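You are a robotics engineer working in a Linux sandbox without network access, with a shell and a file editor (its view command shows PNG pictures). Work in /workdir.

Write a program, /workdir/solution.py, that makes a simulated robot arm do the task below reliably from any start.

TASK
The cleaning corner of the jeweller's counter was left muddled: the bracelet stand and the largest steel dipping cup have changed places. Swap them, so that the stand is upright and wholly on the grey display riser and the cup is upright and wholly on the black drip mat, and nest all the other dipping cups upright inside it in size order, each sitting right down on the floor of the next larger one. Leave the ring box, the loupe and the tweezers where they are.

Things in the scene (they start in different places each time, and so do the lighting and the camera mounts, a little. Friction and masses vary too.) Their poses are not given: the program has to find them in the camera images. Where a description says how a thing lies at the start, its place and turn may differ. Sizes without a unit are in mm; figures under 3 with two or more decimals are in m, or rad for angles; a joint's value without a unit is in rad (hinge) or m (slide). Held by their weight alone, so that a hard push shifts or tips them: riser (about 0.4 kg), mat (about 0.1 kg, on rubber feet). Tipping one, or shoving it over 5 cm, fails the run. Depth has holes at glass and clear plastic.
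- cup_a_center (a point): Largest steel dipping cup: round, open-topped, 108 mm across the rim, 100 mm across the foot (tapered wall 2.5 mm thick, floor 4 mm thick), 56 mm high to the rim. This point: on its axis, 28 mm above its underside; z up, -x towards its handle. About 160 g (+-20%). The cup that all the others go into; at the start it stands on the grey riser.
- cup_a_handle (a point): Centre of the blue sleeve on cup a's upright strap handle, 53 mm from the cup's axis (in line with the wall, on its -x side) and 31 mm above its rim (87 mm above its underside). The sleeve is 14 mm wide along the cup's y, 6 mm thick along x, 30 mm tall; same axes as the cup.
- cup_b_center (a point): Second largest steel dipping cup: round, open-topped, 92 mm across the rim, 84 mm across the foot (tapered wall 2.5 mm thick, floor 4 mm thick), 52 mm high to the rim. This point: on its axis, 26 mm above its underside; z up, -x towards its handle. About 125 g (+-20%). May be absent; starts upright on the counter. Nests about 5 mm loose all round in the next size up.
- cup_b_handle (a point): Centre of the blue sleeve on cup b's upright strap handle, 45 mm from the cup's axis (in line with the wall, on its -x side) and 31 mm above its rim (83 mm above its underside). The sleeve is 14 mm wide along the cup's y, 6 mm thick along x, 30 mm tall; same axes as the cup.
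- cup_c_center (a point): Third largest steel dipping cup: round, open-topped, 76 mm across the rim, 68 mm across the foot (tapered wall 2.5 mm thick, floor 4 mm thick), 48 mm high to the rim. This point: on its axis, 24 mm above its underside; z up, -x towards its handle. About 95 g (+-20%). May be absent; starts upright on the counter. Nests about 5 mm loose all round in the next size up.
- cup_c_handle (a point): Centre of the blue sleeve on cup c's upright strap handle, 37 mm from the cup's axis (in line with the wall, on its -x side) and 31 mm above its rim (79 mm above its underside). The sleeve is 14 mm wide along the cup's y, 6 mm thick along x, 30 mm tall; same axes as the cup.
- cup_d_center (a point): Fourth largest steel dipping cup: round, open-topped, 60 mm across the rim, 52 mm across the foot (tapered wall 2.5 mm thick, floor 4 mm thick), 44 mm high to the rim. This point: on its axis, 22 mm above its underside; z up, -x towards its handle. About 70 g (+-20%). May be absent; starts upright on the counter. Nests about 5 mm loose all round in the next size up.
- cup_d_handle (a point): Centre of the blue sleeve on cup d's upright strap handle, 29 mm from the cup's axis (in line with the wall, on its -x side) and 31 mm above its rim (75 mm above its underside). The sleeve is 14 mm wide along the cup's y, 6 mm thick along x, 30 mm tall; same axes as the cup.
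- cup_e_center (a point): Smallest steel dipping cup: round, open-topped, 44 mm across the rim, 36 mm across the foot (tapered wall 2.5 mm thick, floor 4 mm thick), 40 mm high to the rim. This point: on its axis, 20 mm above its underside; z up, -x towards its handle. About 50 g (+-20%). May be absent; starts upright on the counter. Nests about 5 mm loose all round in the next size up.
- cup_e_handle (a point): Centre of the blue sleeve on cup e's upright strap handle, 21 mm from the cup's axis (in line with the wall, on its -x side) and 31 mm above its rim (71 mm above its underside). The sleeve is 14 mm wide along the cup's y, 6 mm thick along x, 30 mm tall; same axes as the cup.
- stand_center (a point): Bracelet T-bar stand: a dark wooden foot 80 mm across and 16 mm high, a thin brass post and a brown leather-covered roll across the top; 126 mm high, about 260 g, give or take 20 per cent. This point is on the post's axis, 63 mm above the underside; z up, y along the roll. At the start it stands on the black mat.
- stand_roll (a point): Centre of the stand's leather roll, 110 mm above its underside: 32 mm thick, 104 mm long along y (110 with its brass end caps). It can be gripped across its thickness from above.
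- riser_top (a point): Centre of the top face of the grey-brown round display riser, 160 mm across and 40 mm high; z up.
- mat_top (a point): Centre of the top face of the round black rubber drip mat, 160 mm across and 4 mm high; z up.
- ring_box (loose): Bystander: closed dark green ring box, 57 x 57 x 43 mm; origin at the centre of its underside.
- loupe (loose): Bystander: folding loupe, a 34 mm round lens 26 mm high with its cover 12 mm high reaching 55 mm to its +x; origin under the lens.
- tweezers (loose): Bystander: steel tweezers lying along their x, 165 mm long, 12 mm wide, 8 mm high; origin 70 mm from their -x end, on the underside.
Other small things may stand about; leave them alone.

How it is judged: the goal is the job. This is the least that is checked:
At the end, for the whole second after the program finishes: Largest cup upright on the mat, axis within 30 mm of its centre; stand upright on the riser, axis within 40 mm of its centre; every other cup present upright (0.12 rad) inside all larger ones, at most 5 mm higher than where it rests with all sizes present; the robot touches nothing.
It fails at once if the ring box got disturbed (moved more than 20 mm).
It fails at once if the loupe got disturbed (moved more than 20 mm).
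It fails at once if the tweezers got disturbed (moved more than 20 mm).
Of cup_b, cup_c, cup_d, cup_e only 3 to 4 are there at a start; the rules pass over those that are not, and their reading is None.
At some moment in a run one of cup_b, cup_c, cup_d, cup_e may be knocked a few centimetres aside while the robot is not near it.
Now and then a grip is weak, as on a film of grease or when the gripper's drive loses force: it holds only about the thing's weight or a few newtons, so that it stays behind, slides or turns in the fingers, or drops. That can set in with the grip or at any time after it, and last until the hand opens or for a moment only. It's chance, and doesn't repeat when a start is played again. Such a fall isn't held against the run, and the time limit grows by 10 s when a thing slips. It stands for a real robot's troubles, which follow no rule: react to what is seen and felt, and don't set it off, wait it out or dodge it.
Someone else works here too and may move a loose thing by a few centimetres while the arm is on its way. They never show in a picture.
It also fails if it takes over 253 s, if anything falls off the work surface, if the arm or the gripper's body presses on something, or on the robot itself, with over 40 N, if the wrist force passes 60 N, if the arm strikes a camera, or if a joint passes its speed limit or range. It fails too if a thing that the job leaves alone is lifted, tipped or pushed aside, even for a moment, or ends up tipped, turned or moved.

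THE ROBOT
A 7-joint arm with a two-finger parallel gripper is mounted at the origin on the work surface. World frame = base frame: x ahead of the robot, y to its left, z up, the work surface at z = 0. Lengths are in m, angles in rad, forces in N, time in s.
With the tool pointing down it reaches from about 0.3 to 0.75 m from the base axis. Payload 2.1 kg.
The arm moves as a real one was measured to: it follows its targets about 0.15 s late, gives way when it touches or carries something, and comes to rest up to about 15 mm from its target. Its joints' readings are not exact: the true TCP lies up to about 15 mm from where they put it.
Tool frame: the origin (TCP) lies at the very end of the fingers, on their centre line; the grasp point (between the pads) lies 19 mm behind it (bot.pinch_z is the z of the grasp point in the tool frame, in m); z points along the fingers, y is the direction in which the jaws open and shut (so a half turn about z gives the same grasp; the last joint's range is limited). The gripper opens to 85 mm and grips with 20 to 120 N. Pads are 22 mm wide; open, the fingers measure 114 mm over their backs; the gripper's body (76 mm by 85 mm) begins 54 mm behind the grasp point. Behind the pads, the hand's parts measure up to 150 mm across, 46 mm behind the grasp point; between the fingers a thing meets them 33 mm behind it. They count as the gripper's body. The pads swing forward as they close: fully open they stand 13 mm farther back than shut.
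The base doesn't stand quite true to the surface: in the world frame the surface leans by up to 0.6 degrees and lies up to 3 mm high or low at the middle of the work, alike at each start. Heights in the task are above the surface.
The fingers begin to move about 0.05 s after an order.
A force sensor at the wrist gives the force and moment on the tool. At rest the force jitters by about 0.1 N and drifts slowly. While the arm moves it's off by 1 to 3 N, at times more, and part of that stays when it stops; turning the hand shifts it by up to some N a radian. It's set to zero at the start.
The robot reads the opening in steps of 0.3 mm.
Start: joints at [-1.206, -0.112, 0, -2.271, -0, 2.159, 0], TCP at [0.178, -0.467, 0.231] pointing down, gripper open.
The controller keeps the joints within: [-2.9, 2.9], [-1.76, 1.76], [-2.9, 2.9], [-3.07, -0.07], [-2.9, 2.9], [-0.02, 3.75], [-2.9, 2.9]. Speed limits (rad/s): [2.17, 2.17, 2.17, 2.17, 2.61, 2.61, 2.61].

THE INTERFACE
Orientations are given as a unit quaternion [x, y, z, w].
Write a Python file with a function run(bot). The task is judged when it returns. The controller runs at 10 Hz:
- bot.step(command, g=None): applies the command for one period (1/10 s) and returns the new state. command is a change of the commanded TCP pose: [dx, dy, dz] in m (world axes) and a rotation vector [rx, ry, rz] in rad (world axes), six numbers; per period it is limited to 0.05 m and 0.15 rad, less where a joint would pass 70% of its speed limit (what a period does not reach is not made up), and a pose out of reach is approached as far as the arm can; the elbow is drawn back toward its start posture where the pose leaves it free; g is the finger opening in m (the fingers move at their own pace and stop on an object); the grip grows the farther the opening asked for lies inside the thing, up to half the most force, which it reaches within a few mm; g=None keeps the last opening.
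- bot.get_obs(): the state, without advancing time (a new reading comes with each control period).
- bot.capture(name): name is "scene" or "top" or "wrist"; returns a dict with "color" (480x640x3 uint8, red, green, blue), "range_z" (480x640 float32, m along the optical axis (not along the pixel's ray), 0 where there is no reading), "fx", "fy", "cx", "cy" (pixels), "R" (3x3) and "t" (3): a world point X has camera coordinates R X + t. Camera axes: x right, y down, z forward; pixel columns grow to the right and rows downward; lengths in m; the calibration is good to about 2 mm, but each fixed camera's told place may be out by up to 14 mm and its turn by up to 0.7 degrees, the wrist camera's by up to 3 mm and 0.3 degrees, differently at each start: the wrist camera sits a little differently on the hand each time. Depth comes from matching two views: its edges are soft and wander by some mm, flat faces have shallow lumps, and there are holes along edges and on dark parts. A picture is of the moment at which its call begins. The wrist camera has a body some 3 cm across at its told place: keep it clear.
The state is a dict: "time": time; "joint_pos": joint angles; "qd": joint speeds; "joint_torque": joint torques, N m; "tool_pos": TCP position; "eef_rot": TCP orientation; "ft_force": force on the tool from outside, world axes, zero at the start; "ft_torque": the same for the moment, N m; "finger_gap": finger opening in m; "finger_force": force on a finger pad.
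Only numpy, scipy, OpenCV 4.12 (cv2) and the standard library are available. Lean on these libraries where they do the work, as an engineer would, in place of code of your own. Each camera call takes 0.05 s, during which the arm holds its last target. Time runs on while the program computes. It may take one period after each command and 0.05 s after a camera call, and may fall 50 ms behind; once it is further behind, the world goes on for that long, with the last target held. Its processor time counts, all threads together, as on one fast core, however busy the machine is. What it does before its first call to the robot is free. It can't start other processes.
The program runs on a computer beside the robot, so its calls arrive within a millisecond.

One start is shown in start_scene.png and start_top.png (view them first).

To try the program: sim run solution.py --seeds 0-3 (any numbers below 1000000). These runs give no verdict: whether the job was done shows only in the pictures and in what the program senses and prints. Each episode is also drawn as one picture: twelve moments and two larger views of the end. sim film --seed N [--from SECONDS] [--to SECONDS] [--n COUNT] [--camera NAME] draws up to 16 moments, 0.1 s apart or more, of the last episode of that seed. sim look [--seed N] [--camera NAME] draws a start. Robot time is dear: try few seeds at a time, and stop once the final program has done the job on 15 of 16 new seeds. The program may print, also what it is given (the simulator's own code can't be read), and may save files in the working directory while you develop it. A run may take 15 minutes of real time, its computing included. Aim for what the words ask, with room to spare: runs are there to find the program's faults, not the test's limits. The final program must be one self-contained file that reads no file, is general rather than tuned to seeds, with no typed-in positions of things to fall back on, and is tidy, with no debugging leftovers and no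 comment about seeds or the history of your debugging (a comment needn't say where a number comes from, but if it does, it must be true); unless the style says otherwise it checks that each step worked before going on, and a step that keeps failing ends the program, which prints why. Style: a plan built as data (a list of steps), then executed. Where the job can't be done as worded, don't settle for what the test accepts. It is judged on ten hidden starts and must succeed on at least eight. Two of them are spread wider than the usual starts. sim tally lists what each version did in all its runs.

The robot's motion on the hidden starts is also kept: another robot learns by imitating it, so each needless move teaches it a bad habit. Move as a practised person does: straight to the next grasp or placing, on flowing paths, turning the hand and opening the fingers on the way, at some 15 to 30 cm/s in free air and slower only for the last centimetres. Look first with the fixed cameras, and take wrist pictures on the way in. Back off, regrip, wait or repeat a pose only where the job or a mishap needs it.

View /workdir/start_scene.png

View /workdir/start_top.png

```bash
cd /workdir; ls -la; sim --help; sim run --help; sim look --help; sim film --help; nproc; python3 -c "import numpy,scipy,cv2;print(numpy.__version__,scipy.__version__,cv2.__version__)"; python3 -c "import matplotlib"
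```

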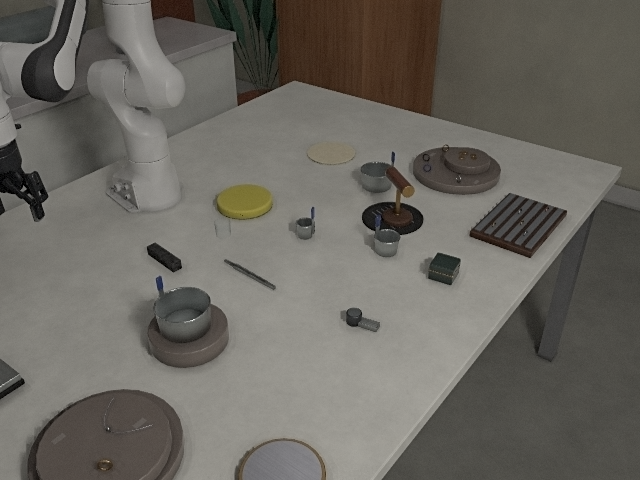

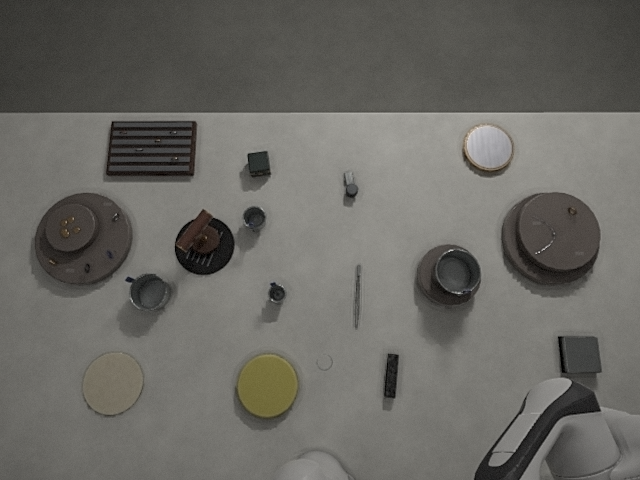

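```text
total 756
drwxr-xr-x  3 agent agent   4096 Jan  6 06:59 .
drwxr-xr-x 23 root  root    4096 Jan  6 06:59 ..
drwxr-xr-x  2 agent agent   4096 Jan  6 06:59 pics
-rw-r--r--  1 agent agent 377783 Jan  1  1970 start_scene.png
-rw-r--r--  1 agent agent 378196 Jan  1  1970 start_top.png
usage: sim [-h] {run,look,film,tally} ...

positional arguments:
  {run,look,film,tally}

options:
  -h, --help            show this help message and exit
usage: sim run [-h] [--seeds SEEDS] [--film] program

positional arguments:
  program

options:
  -h, --help     show this help message and exit
  --seeds SEEDS
  --film
usage: sim look [-h] [--seed SEED] [--camera CAMERA]

options:
  -h, --help       show this help message and exit
  --seed SEED
  --camera CAMERA
usage: sim film [-h] [--seed SEED] [--from START] [--to STOP] [--n N]
                [--camera CAMERA]

options:
  -h, --help       show this help message and exit
  --seed SEED
  --from START
  --to STOP
  --n N
  --camera CAMERA
4
2.3.5 1.16.1 4.12.0
Traceback (most recent call last):
  File "<string>", line 1, in <module>
    import matplotlib
ModuleNotFoundError: No module named 'matplotlib'
```

```bash
cd /workdir; mkdir -p data; cat > grab.py <<'E'
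import numpy as np, pickle, os, time
def run(bot):
    o=bot.get_obs()
    d={n:bot.capture(n) for n in ("top","scene","wrist")}
    d['top2']=bot.capture('top')
    d['obs']=o
    print(o, bot.pinch_z, [a for a in dir(bot) if not a.startswith('_')])
    for n in ("top","scene","wrist"):
        c=d[n]; print(n,c['fx'],c['fy'],c['cx'],c['cy'],-c['R'].T@c['t'],c['R'])
    pickle.dump(d,open('data/g_%d.pkl'%int(time.time()*1000),'wb'))
E
time sim run grab.py --seeds 0-1; ls data pics; sim tally
```

```text
seed 0: ran (1.5 s)
  peaks (forces smoothed over 0.04 s; joint_speed as a share of its limit): {'wrist_N': 0.08, 'joint_speed': 0.0}
  printed:
    {'time': 0.0, 'joint_pos': array([-1.20602405e+00, -1.11690326e-01,  4.58452557e-05, -2.27120063e+00,
           -5.48512245e-08,  2.15912508e+00,  4.50449738e-05]), 'qd': array([-0.00079515, -0.00014201, -0.00035063,  0.00057378,  0.00054921,
            0.00105592,  0.00032064]), 'joint_torque': array([ -0.10542166, -26.25269159,  -0.2199717 ,  22.46166035,
             0.57895897,   2.442714  ,   0.08336948]), 'tool_pos': array([ 0.17832642, -0.46693054,  0.23117193]), 'eef_rot': array([ 8.23631296e-01, -5.67125605e-01, -1.60110040e-04, -1.07106302e-04]), 'ft_force': array([0., 0., 0.]), 'ft_torque': array([-0.00287144, -0.00185735, -0.0043191 ]), 'finger_force': 0.0, 'finger_gap': 0.085344} -0.0187 ['PlanningError', 'capture', 'get_obs', 'pinch_z', 'step']
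    top 462.1917113226181 462.1917113226181 315.18998378574594 240.20293936630867 [ 0.30390327 -0.00728298  1.21057392] [[-0.02949017 -0.99955491 -0.00450695]
     [-0.9726507   0.02973509 -0.23036155]
     [ 0.23039303 -0.00240971 -0.97309467]]
    scene 644.5504540845884 644.5504540845884 309.51457448686864 240.61501973678622 [ 1.27089046 -0.9691322   0.91678721] [[ 0.80300885  0.59594389  0.00525992]
     [ 0.33487848 -0.44389851 -0.83115012]
     [-0.49298396  0.66918234 -0.55602321]]
    wrist 354.7325918611316 354.7325918611316 320.25160722658836 243.64641066253145 [ 0.17045849 -0.39552318  0.37495865] [[ 9.34051378e-01  3.57138661e-01  3.32361381e-05]
     [ 3.43788093e-01 -8.99159841e-01  2.70779110e-01]
     [ 9.67355734e-02 -2.52910175e-01 -9.62641508e-01]]
seed 1: ran (1.5 s)
  peaks (forces smoothed over 0.04 s; joint_speed as a share of its limit): {'wrist_N': 0.08, 'joint_speed': 0.0}
  printed:
    {'time': 0.0, 'joint_pos': array([-1.20599501e+00, -1.11663708e-01,  5.34040758e-06, -2.27122954e+00,
            8.14980478e-06,  2.15920190e+00, -1.23631936e-05]), 'qd': array([-0.00065686,  0.00020919,  0.00145362,  0.00139189,  0.00066792,
            0.00033809,  0.00059157]), 'joint_torque': array([ -0.10409385, -26.24281139,  -0.21522193,  22.47342163,
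             0.58776013,   2.44650869,   0.08321478]), 'tool_pos': array([ 0.17832537, -0.46693795,  0.23115228]), 'eef_rot': array([ 8.23643106e-01, -5.67108456e-01, -1.48121181e-04, -1.05742726e-04]), 'ft_force': array([0., 0., 0.]), 'ft_torque': array([ 0.00426214, -0.00975157,  0.0028851 ]), 'finger_force': 0.0, 'finger_gap': 0.085344} -0.0187 ['PlanningError', 'capture', 'get_obs', 'pinch_z', 'step']
    top 462.1917113226181 462.1917113226181 315.18998378574594 240.20293936630867 [0.27556348 0.00596793 1.2258598 ] [[-0.03818859 -0.99914743 -0.01568609]
     [-0.97061691  0.04082112 -0.23714224]
     [ 0.23758038  0.00616906 -0.97134829]]
    scene 644.5504540845884 644.5504540845884 309.51457448686864 240.61501973678622 [ 1.27770042 -0.99039937  0.87230006] [[ 0.80498753  0.59315151  0.01289832]
     [ 0.32726029 -0.42579323 -0.84356436]
     [-0.49486946  0.6832799  -0.53687317]]
    wrist 354.7325918611316 354.7325918611316 320.25160722658836 243.64641066253145 [ 0.170462   -0.39552225  0.37495769] [[ 9.34051378e-01  3.57138661e-01  3.32361381e-05]
     [ 3.43788093e-01 -8.99159841e-01  2.70779110e-01]
     [ 9.67355734e-02 -2.52910175e-01 -9.62641508e-01]]
2 run
data:
g_1799218777645.pkl
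g_1799218777876.pkl

pics:
version 1, grab.py: 2 runs, on seeds 0-1; peak wrist force 0 N, highest fall 0 mm, largest shift of a thing to be left alone 0 mm
The program as it stands hasn't run.

real	0m4.298s
user	0m0.026s
sys	0m0.004s
```

```bash
cd /workdir; sim run grab.py --seeds 2-13 >/dev/null; ls data pics; cat > v.py <<'E'
import pickle,glob,numpy as np,cv2
fs=sorted(glob.glob('data/g_*.pkl'))
D=[pickle.load(open(f,'rb')) for f in fs]
def cloud(c):
    z=c['range_z'];v,u=np.mgrid[:480,:640]
    P=np.stack([(u-c['cx'])/c['fx']*z,(v-c['cy'])/c['fy']*z,z],-1)
    return (P-c['t'])@c['R']
def hv(c,lo=-.01,hi=.14):
    h=cloud(c)[...,2]; im=cv2.applyColorMap(np.clip((h-lo)/(hi-lo)*255,0,255).astype('u1'),cv2.COLORMAP_TURBO); im[c['range_z']==0]=0; return im
if __name__=='__main__':
    ims=[d['top']['color'][...,::-1][80:] for d in D[:12]]
    cv2.imwrite('pics/tops.png',np.vstack([np.hstack(ims[i*3:i*3+3]) for i in range(4)]))
    d=D[0]
    cv2.imwrite('pics/d.png',np.vstack([np.hstack([d[n]['color'][...,::-1],hv(d[n])]) for n in ('top','scene','wrist')]))
E
python3 v.py
```

View /workdir/pics/tops.png

View /workdir/pics/d.png

```text
data:
g_1799218777645.pkl
g_1799218777876.pkl
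g_1799218794741.pkl
g_1799218794770.pkl
g_1799218795081.pkl
g_1799218795097.pkl
g_1799218799397.pkl
g_1799218799657.pkl
g_1799218799779.pkl
g_1799218799995.pkl
g_1799218804197.pkl
g_1799218804245.pkl
g_1799218804297.pkl
g_1799218804540.pkl

pics:
```

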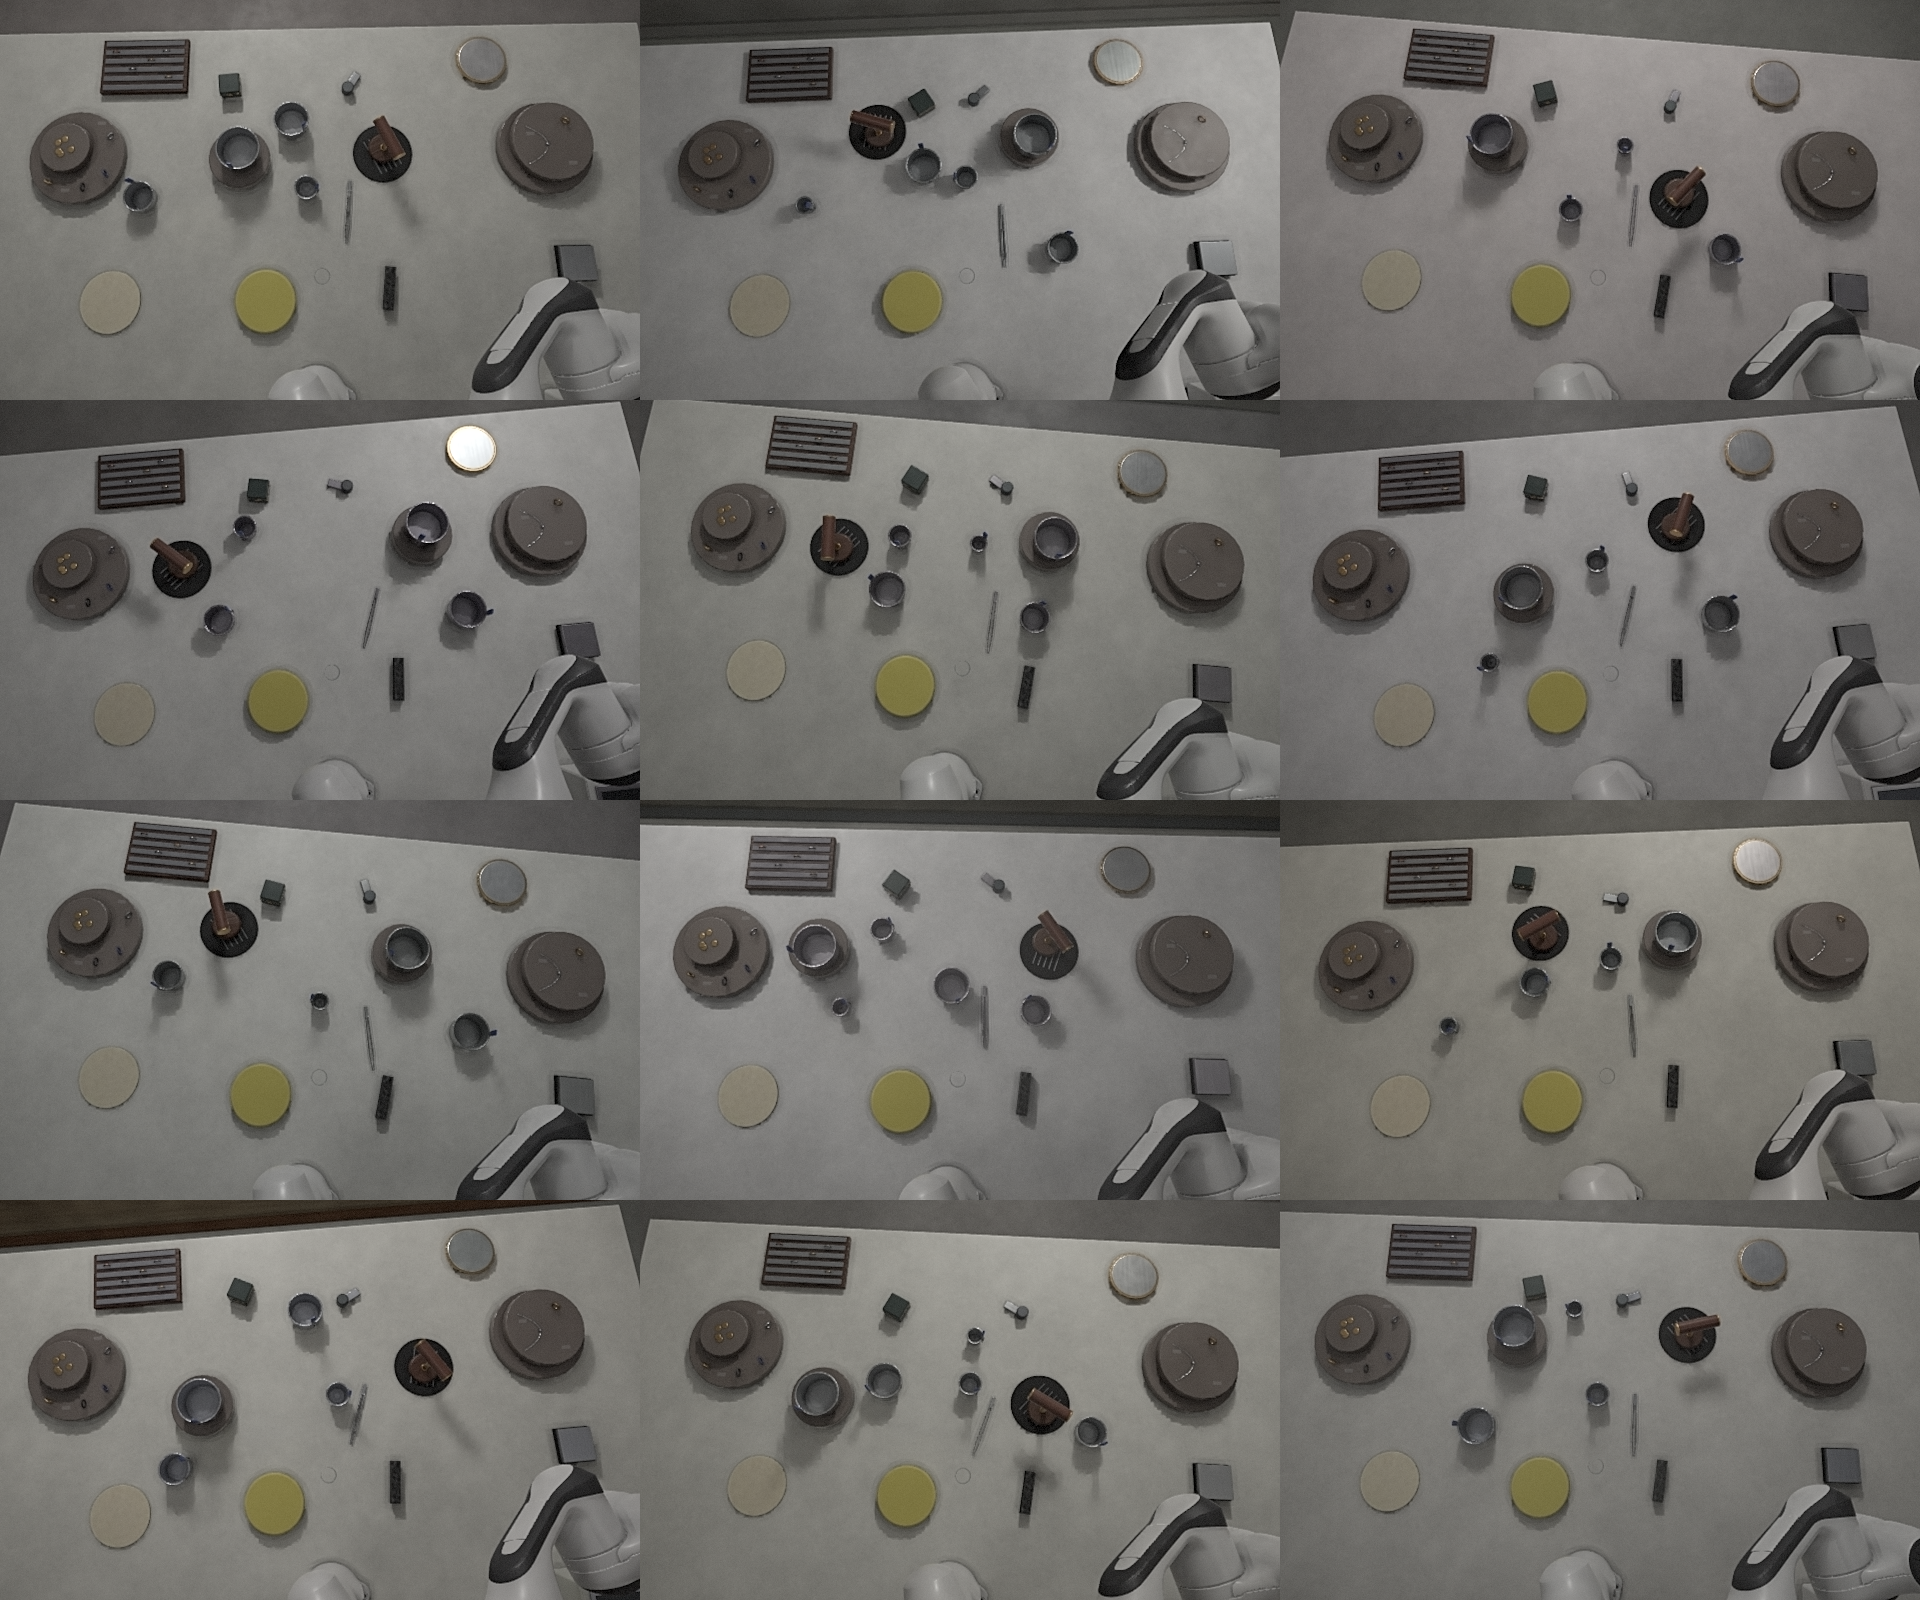

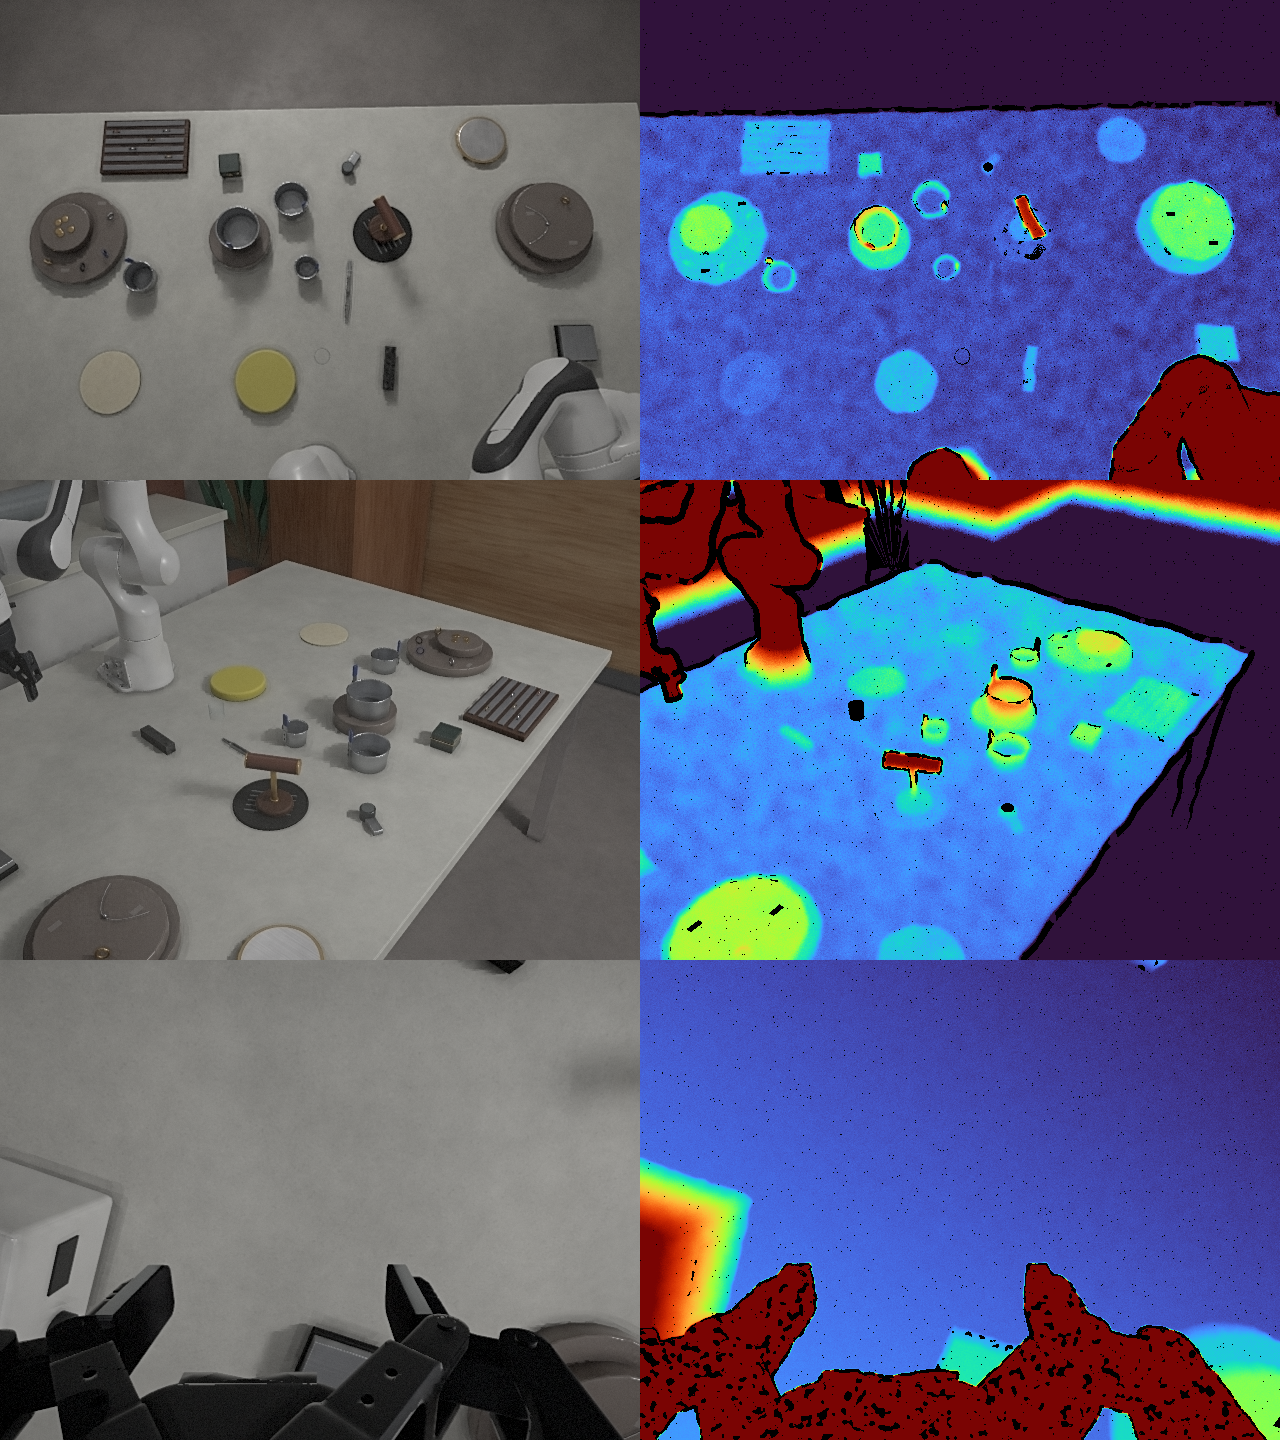

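```bash
cd /workdir; cat > v2.py <<'E'
from v import *
rows=[]
for i in (0,7,9):
    c=D[i]['top']; s=np.s_[140:360,100:480]
    rows.append(np.hstack([cv2.resize(x[s],None,fx=2.6,fy=2.6,interpolation=cv2.INTER_CUBIC) for x in (np.clip(c['color'][...,::-1]*1.5,0,255).astype('u1'),hv(c,-.02,.1))]))
cv2.imwrite('pics/d.png',np.vstack(rows))
ims=[d['scene']['color'][...,::-1][60:420] for d in D[:12]]
cv2.imwrite('pics/tops.png',np.vstack([np.hstack(ims[i*3:i*3+3]) for i in range(4)]))
a=D[0]['top']['range_z']-D[0]['top2']['range_z']; m=abs(a)<.05; print(a[120:340][m[120:340]].std())
E
python3 v2.py
```

View /workdir/pics/d.png

View /workdir/pics/tops.png

```text
0.003955012
```

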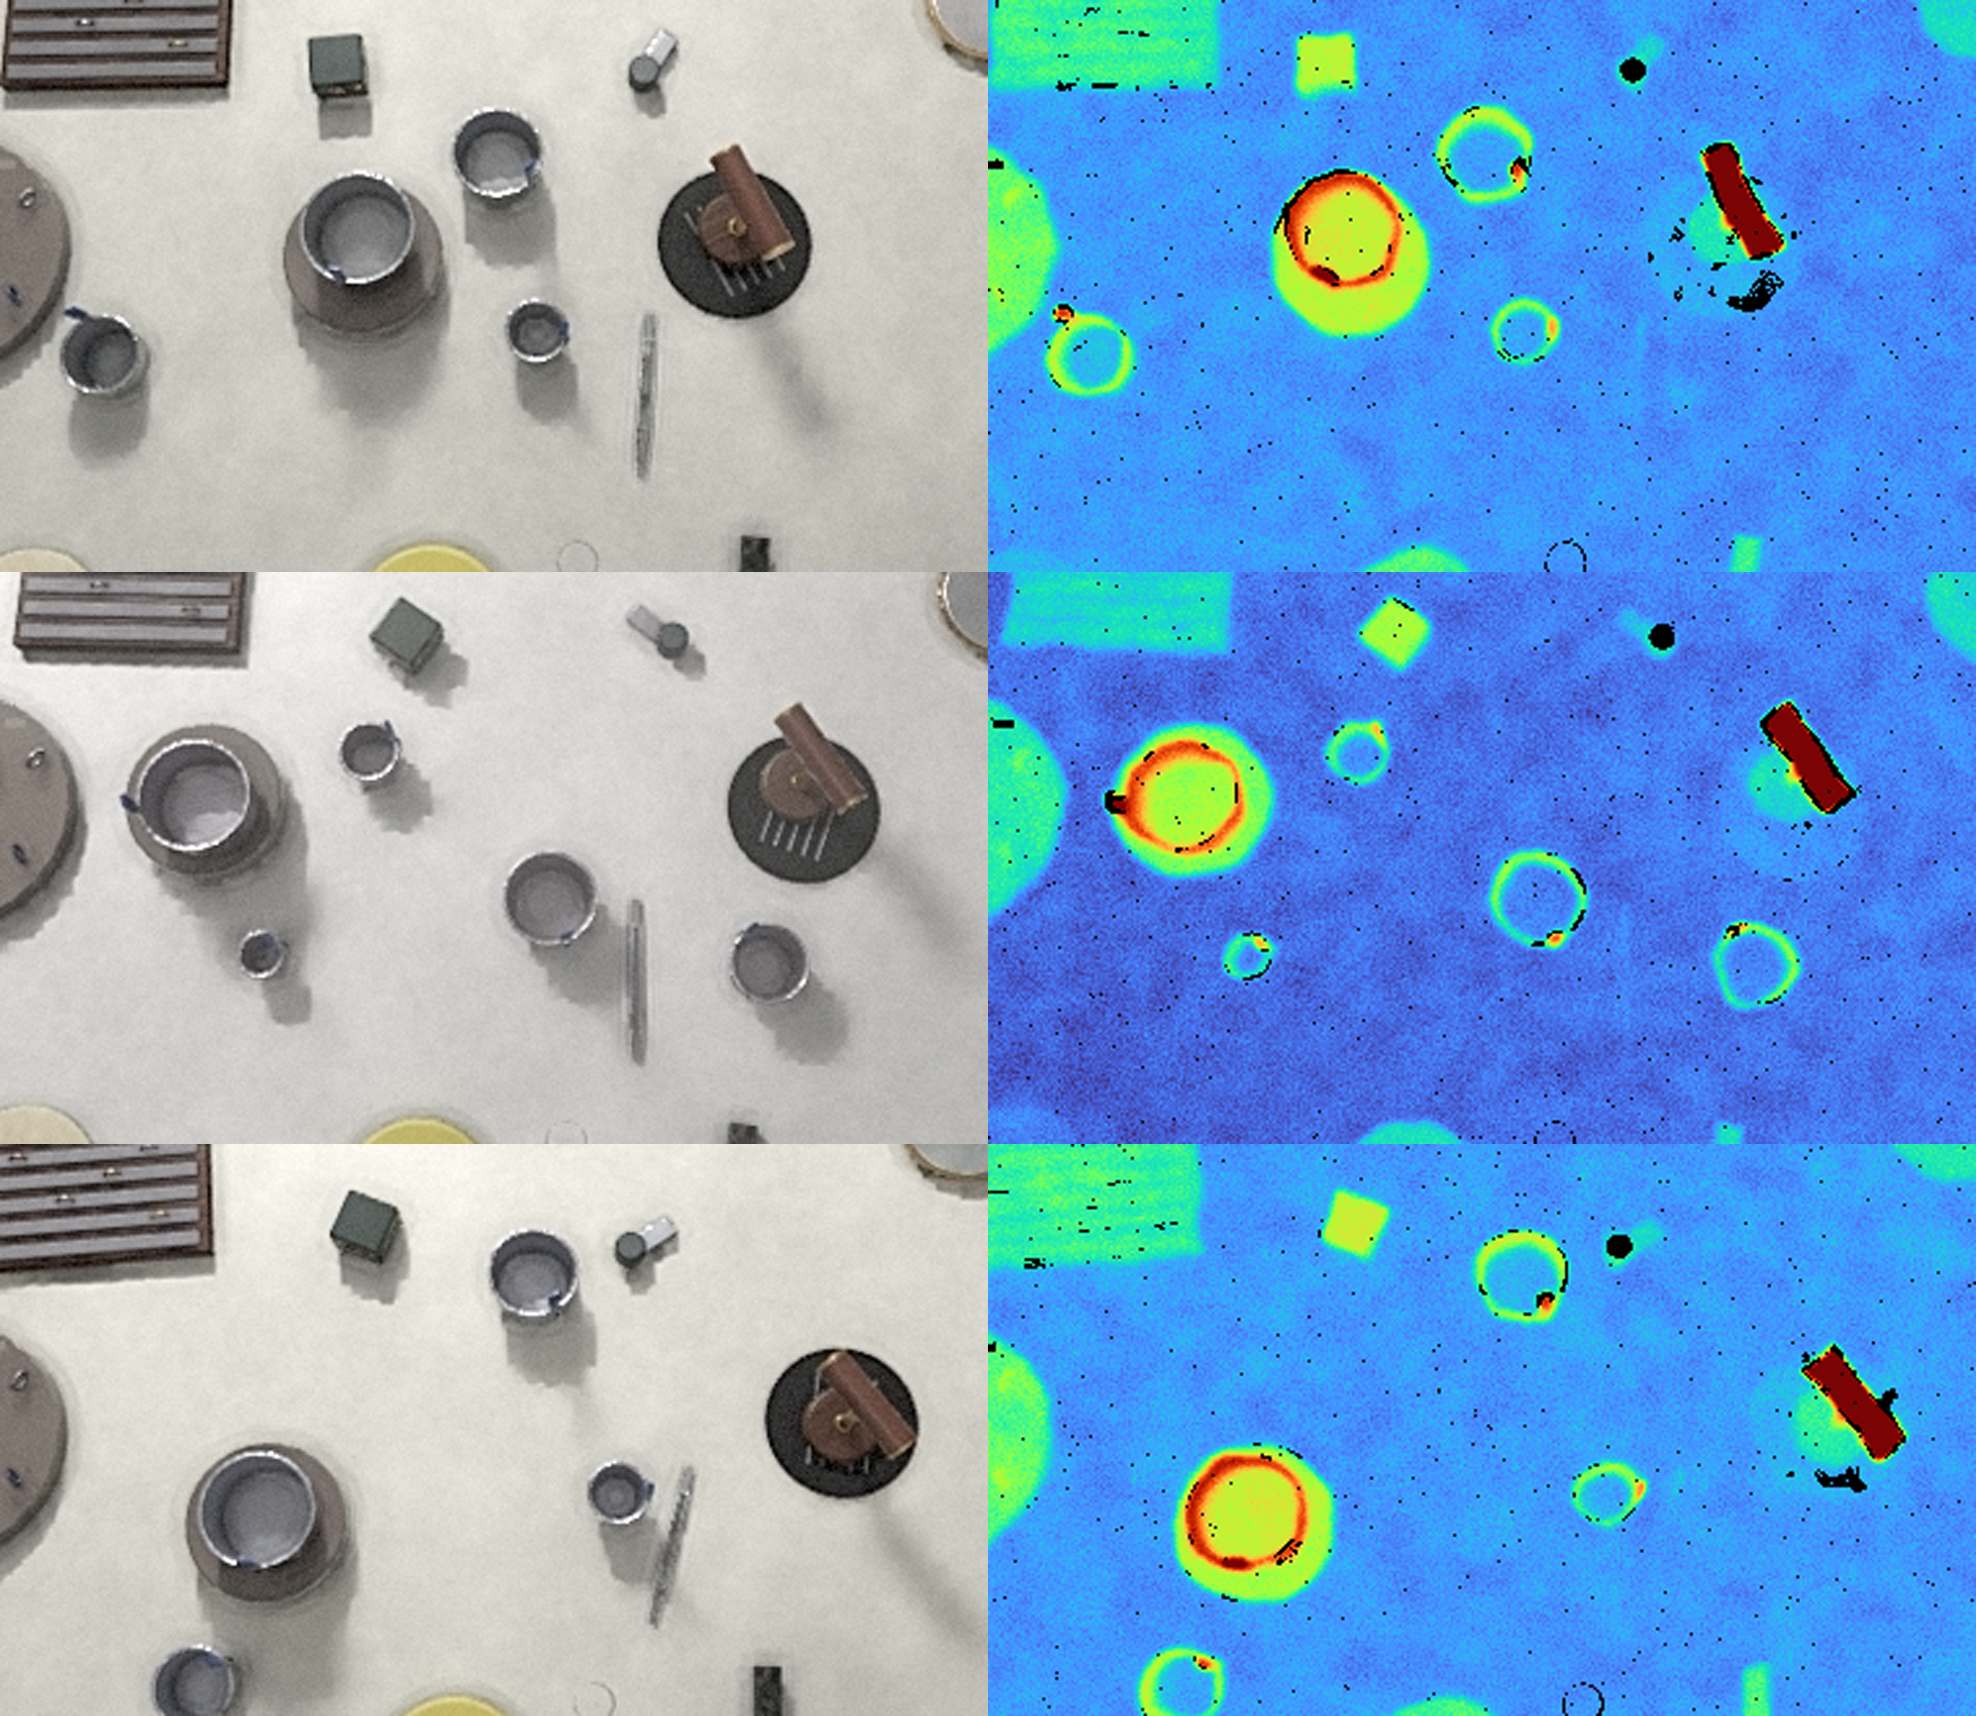

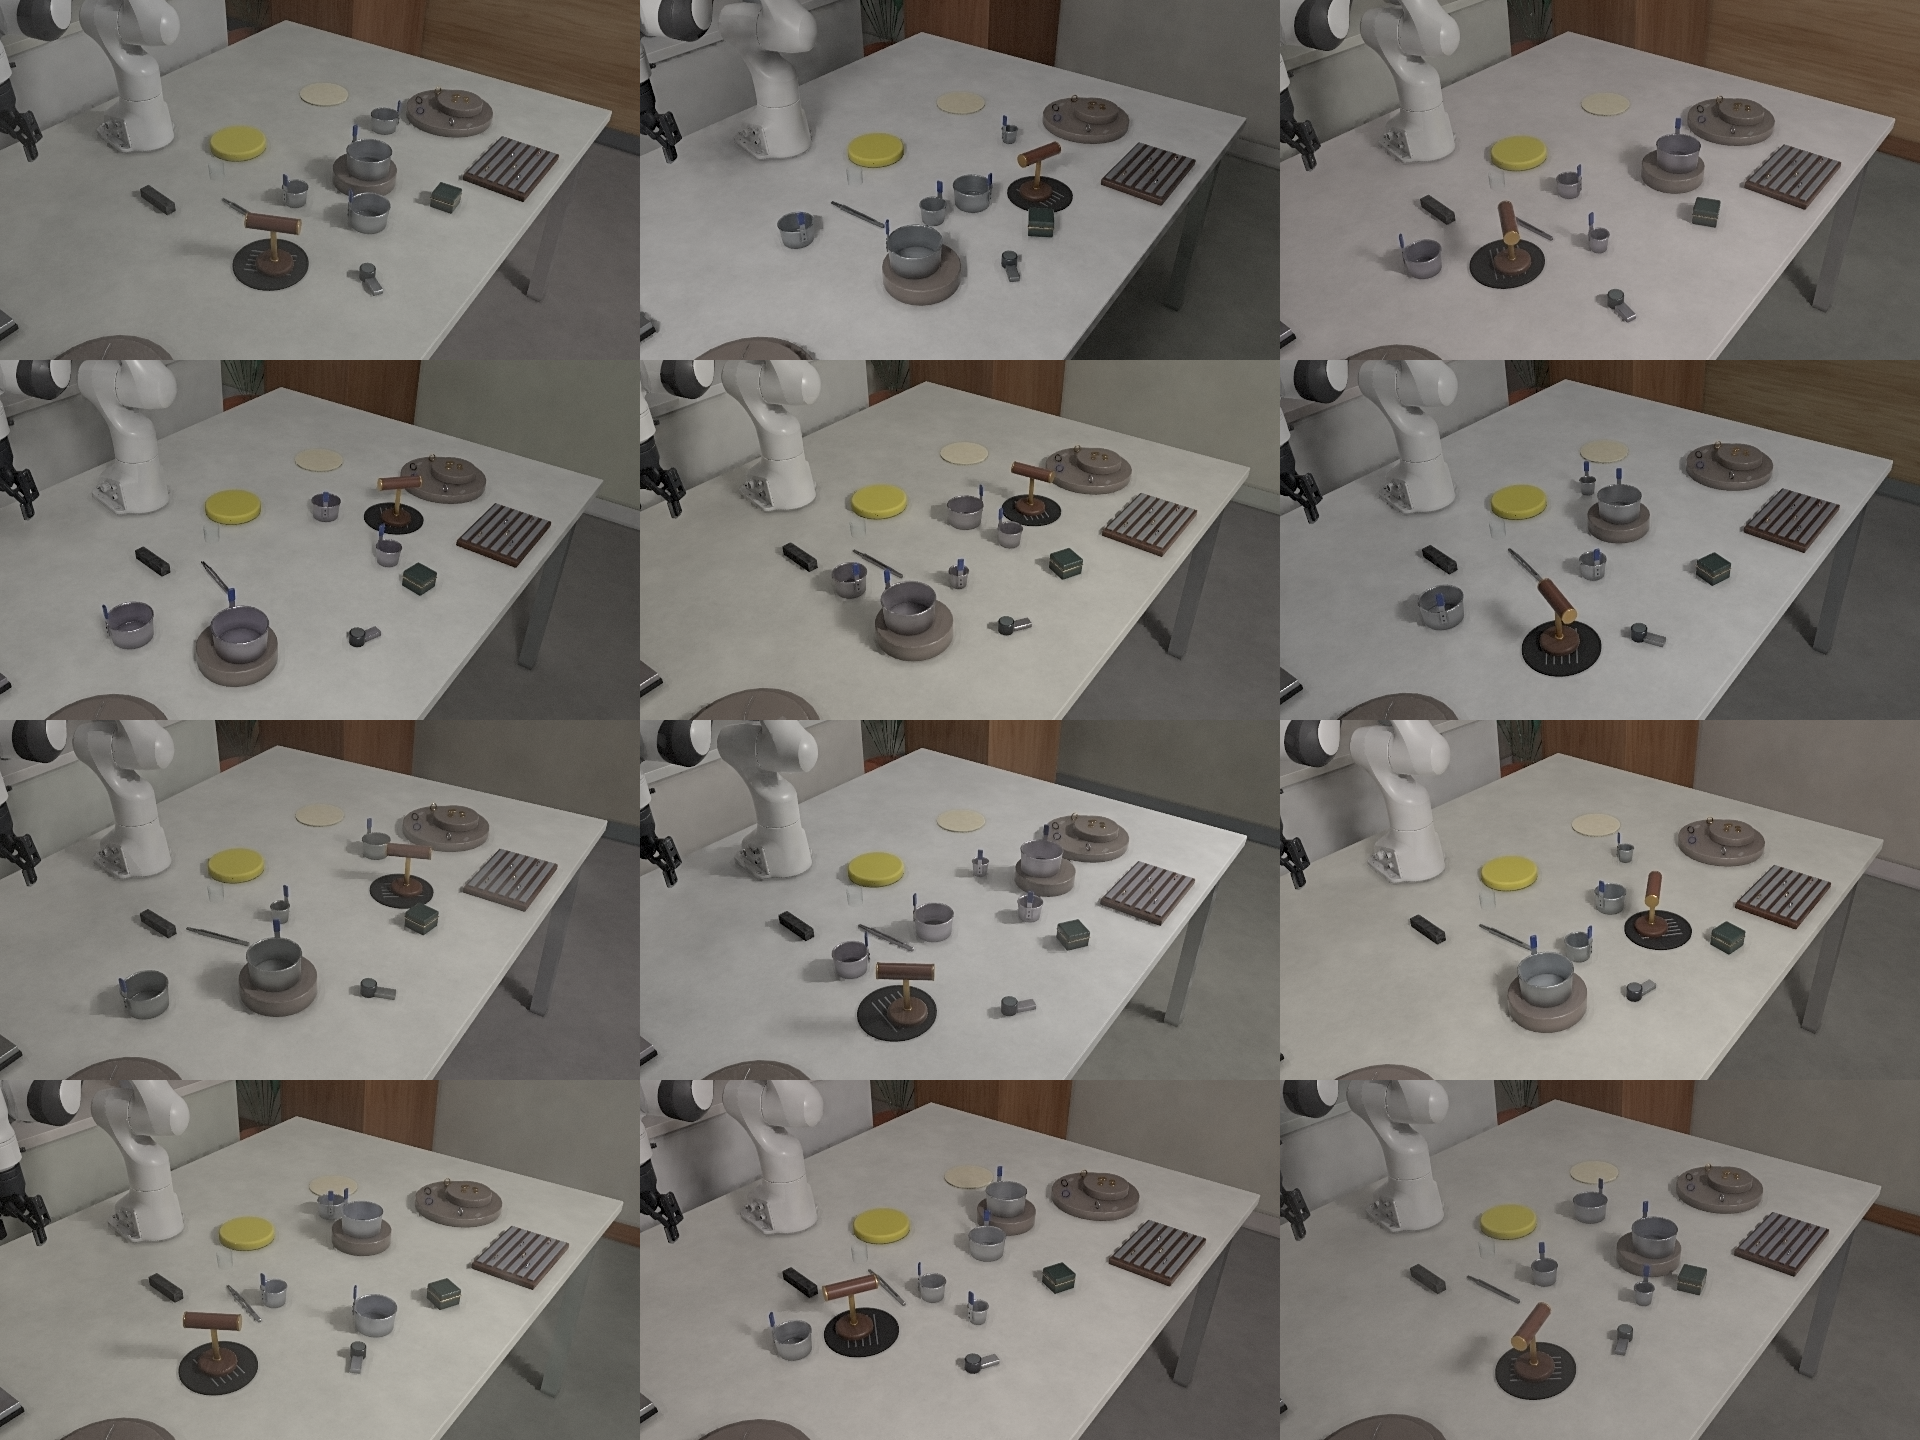

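```bash
cd /workdir; cat > top.py <<'E'
import numpy as np, cv2
from scipy import ndimage, optimize
from scipy.spatial.transform import Rotation as Rot
CUPS={n:dict(r=.054-.008*i,h=.056-.004*i) for i,n in enumerate('abcde')}
CELL=.002; X0,Y0,NX,NY=.15,-.65,390,650
def rays(c):
    v,u=np.mgrid[:480,:640].astype(np.float32)
    return np.stack([(u-c['cx'])/c['fx'],(v-c['cy'])/c['fy'],np.ones_like(u)],-1)
def level(c):
    P=(rays(c)*c['range_z'][...,None]-c['t'])@c['R']
    S=P[::5,::5][c['range_z'][::5,::5]>0]
    S=S[(abs(S[:,2])<.06)&(S[:,0]>.1)&(S[:,0]<.85)&(abs(S[:,1])<.6)]
    A=np.c_[S[:,:2],np.ones(len(S))]; w=np.array([0,0,np.median(S[:,2])])
    for tol in (.02,.012,.008,.006,.006):
        k=abs(S[:,2]-A@w)<tol; w=np.linalg.lstsq(A[k],S[k,2],rcond=None)[0]
    P[...,2]-=P[...,0]*w[0]+P[...,1]*w[1]+w[2]
    return P,w
def grid(P,val):
    i=((P[:,0]-X0)/CELL).astype(int);j=((P[:,1]-Y0)/CELL).astype(int)
    k=(i>=0)&(i<NX)&(j>=0)&(j<NY)
    G=np.full((NX,NY),-1,np.float32); np.maximum.at(G,(i[k],j[k]),val[k]); return G
if __name__=='__main__':
    from v import D
    import time
    ims=[]
    for d in D:
        t=time.time()
        c=d['top'];P,w=level(c); ok=(c['range_z']>0)&(P[...,2]>-.02)
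        G=grid(P[ok],P[ok][:,2])
        idx=ndimage.distance_transform_edt(G<-.5,return_distances=False,return_indices=True); H=G[tuple(idx)]
        out=[]
        for base in (0,.04):
          U=np.clip((H-base)/.035,0,1)
          rs=np.arange(.016,.060,.002); S=[]
          for r in rs:
            n=int((r+.02)/CELL); d_=np.hypot(*np.mgrid[-n:n+1,-n:n+1])*CELL
            ring=(abs(d_-r)<.003).astype('f4'); inn=(d_<r-.011).astype('f4'); o=((d_>r+.009)&(d_<r+.015)).astype('f4')
            S.append(cv2.filter2D(U,-1,ring/ring.sum()-inn/inn.sum()-o/o.sum()))
          S=np.array(S); B=S.max(0)
          for i,j in zip(*np.nonzero((B==ndimage.maximum_filter(B,21))&(B>.25))):
            xy=np.array([X0+(i+.5)*CELL,Y0+(j+.5)*CELL]); r=rs[S[:,i,j].argmax()]
            Q=P[ok]; Q=Q[(abs(np.hypot(*(Q[:,:2]-xy).T)-r)<.012)&(Q[:,2]>base+.022)&(Q[:,2]<base+.06)]
            f=optimize.least_squares(lambda p:np.hypot(*(Q[:,:2]-p[:2]).T)-p[2],[*xy,r],loss='soft_l1',f_scale=.002).x
            out.append((base,round(float(B[i,j]),2),np.round(f*1000,1).tolist()))
        print(np.round(w,3),round(time.time()-t,2),*out,sep='\n   ')
E
python3 top.py
```

```text
[0.    0.004 0.003]
   0.62
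   (0, 0.47, [499.8, 443.3, 35.5])
   (0, 0.59, [511.7, 16.3, 28.6])
   (0, 0.52, [694.0, 50.8, 43.6])
   (0.04, 0.27, [151.0, -203.0, 16.0])
   (0.04, 0.26, [235.2, -413.0, 64.7])
   (0.04, 0.64, [607.2, 186.7, 51.4])
[-0.001  0.012 -0.006]
   0.55
   (0, 0.58, [327.5, -249.2, 35.2])
   (0, 0.53, [523.3, -11.6, 25.7])
   (0, 0.56, [555.7, 100.2, 43.2])
   (0.04, 0.62, [618.2, -194.6, 51.6])
[ 0.     0.005 -0.013]
   0.55
   (0, 0.48, [369.0, -331.4, 35.0])
   (0, 0.42, [438.8, 69.1, 28.3])
   (0.04, 0.53, [614.4, 290.1, 51.7])
[ 0.002  0.003 -0.016]
   0.55
   (0, 0.57, [398.5, -383.3, 43.9])
   (0, 0.53, [439.1, 254.0, 36.9])
   (0, 0.53, [680.9, 171.8, 28.6])
   (0.04, 0.51, [628.2, -302.1, 51.3])
[ 0.001 -0.005  0.002]
   0.58
   (0, 0.27, [151.0, -219.0, 20.0])
   (0, 0.53, [424.8, -206.7, 35.6])
   (0, 0.58, [465.2, 183.0, 43.8])
   (0, 0.44, [611.4, -46.7, 18.0])
   (0, 0.54, [613.1, 166.4, 27.9])
   (0.04, 0.28, [151.0, -219.0, 20.0])
   (0.04, 0.55, [627.2, -238.3, 51.7])
[0.007 0.004 0.005]
   0.54
   (0, 0.4, [348.3, 283.6, 18.4])
   (0, 0.57, [410.5, -316.2, 43.4])
   (0, 0.51, [585.0, -9.5, 26.4])
   (0.04, 0.55, [520.6, 186.2, 52.5])
[ 0.012  0.001 -0.008]
   0.54
   (0, 0.32, [151.0, -217.0, 20.0])
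   (0, 0.55, [432.3, -391.4, 43.9])
   (0, 0.5, [469.1, -4.3, 20.4])
   (0, 0.46, [498.4, 393.7, 34.7])
   (0.04, 0.35, [151.0, -217.0, 20.0])
   (0.04, 0.54, [620.9, -213.1, 51.6])
[ 0.005 -0.005 -0.006]
   0.56
   (0, 0.28, [151.0, -223.0, 24.0])
   (0, 0.53, [448.8, 284.7, 19.2])
   (0, 0.59, [452.9, -219.1, 36.6])
   (0, 0.63, [512.9, -2.0, 43.1])
   (0, 0.47, [661.0, 186.8, 27.1])
   (0.04, 0.3, [151.0, -223.0, 24.0])
   (0.04, 0.53, [597.0, 345.8, 51.6])
[ 0.005  0.001 -0.004]
   0.53
   (0, 0.3, [438.1, 387.5, 19.7])
   (0, 0.58, [543.2, 163.5, 35.2])
   (0, 0.5, [599.1, -41.5, 28.4])
   (0.04, 0.53, [647.4, -212.8, 49.8])
[ 0.002 -0.     0.003]
   0.54
   (0, 0.6, [331.3, 352.3, 33.8])
   (0, 0.52, [479.7, -74.2, 28.7])
   (0, 0.51, [713.4, -9.6, 43.2])
   (0.04, 0.66, [487.5, 273.4, 51.5])
[-0.004  0.001 -0.   ]
   0.56
   (0, 0.54, [391.8, -345.9, 34.9])
   (0, 0.5, [498.7, 198.9, 42.3])
   (0, 0.45, [503.2, -27.3, 28.1])
   (0, 0.4, [633.8, -33.9, 17.2])
   (0.04, 0.58, [448.5, 356.0, 50.4])
[ 0.     0.012 -0.01 ]
   0.55
   (0, 0.54, [373.6, 294.5, 43.0])
   (0, 0.54, [464.4, -14.9, 29.2])
   (0, 0.51, [697.7, 52.9, 20.5])
   (0.04, 0.57, [631.6, 204.7, 51.7])
[ 0.008  0.009 -0.013]
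   0.57
   (0, 0.45, [438.4, -183.4, 21.7])
   (0, 0.48, [482.1, 221.6, 27.6])
   (0, 0.51, [491.8, 44.8, 43.8])
   (0, 0.56, [690.2, 122.6, 35.8])
   (0.04, 0.62, [575.4, -264.5, 51.7])
[ 0.015  0.007 -0.   ]
   0.54
   (0, 0.46, [505.7, 360.2, 27.7])
   (0, 0.51, [630.1, -10.5, 42.9])
   (0, 0.44, [730.5, 61.4, 34.1])
   (0.04, 0.66, [478.4, -262.8, 52.3])
```

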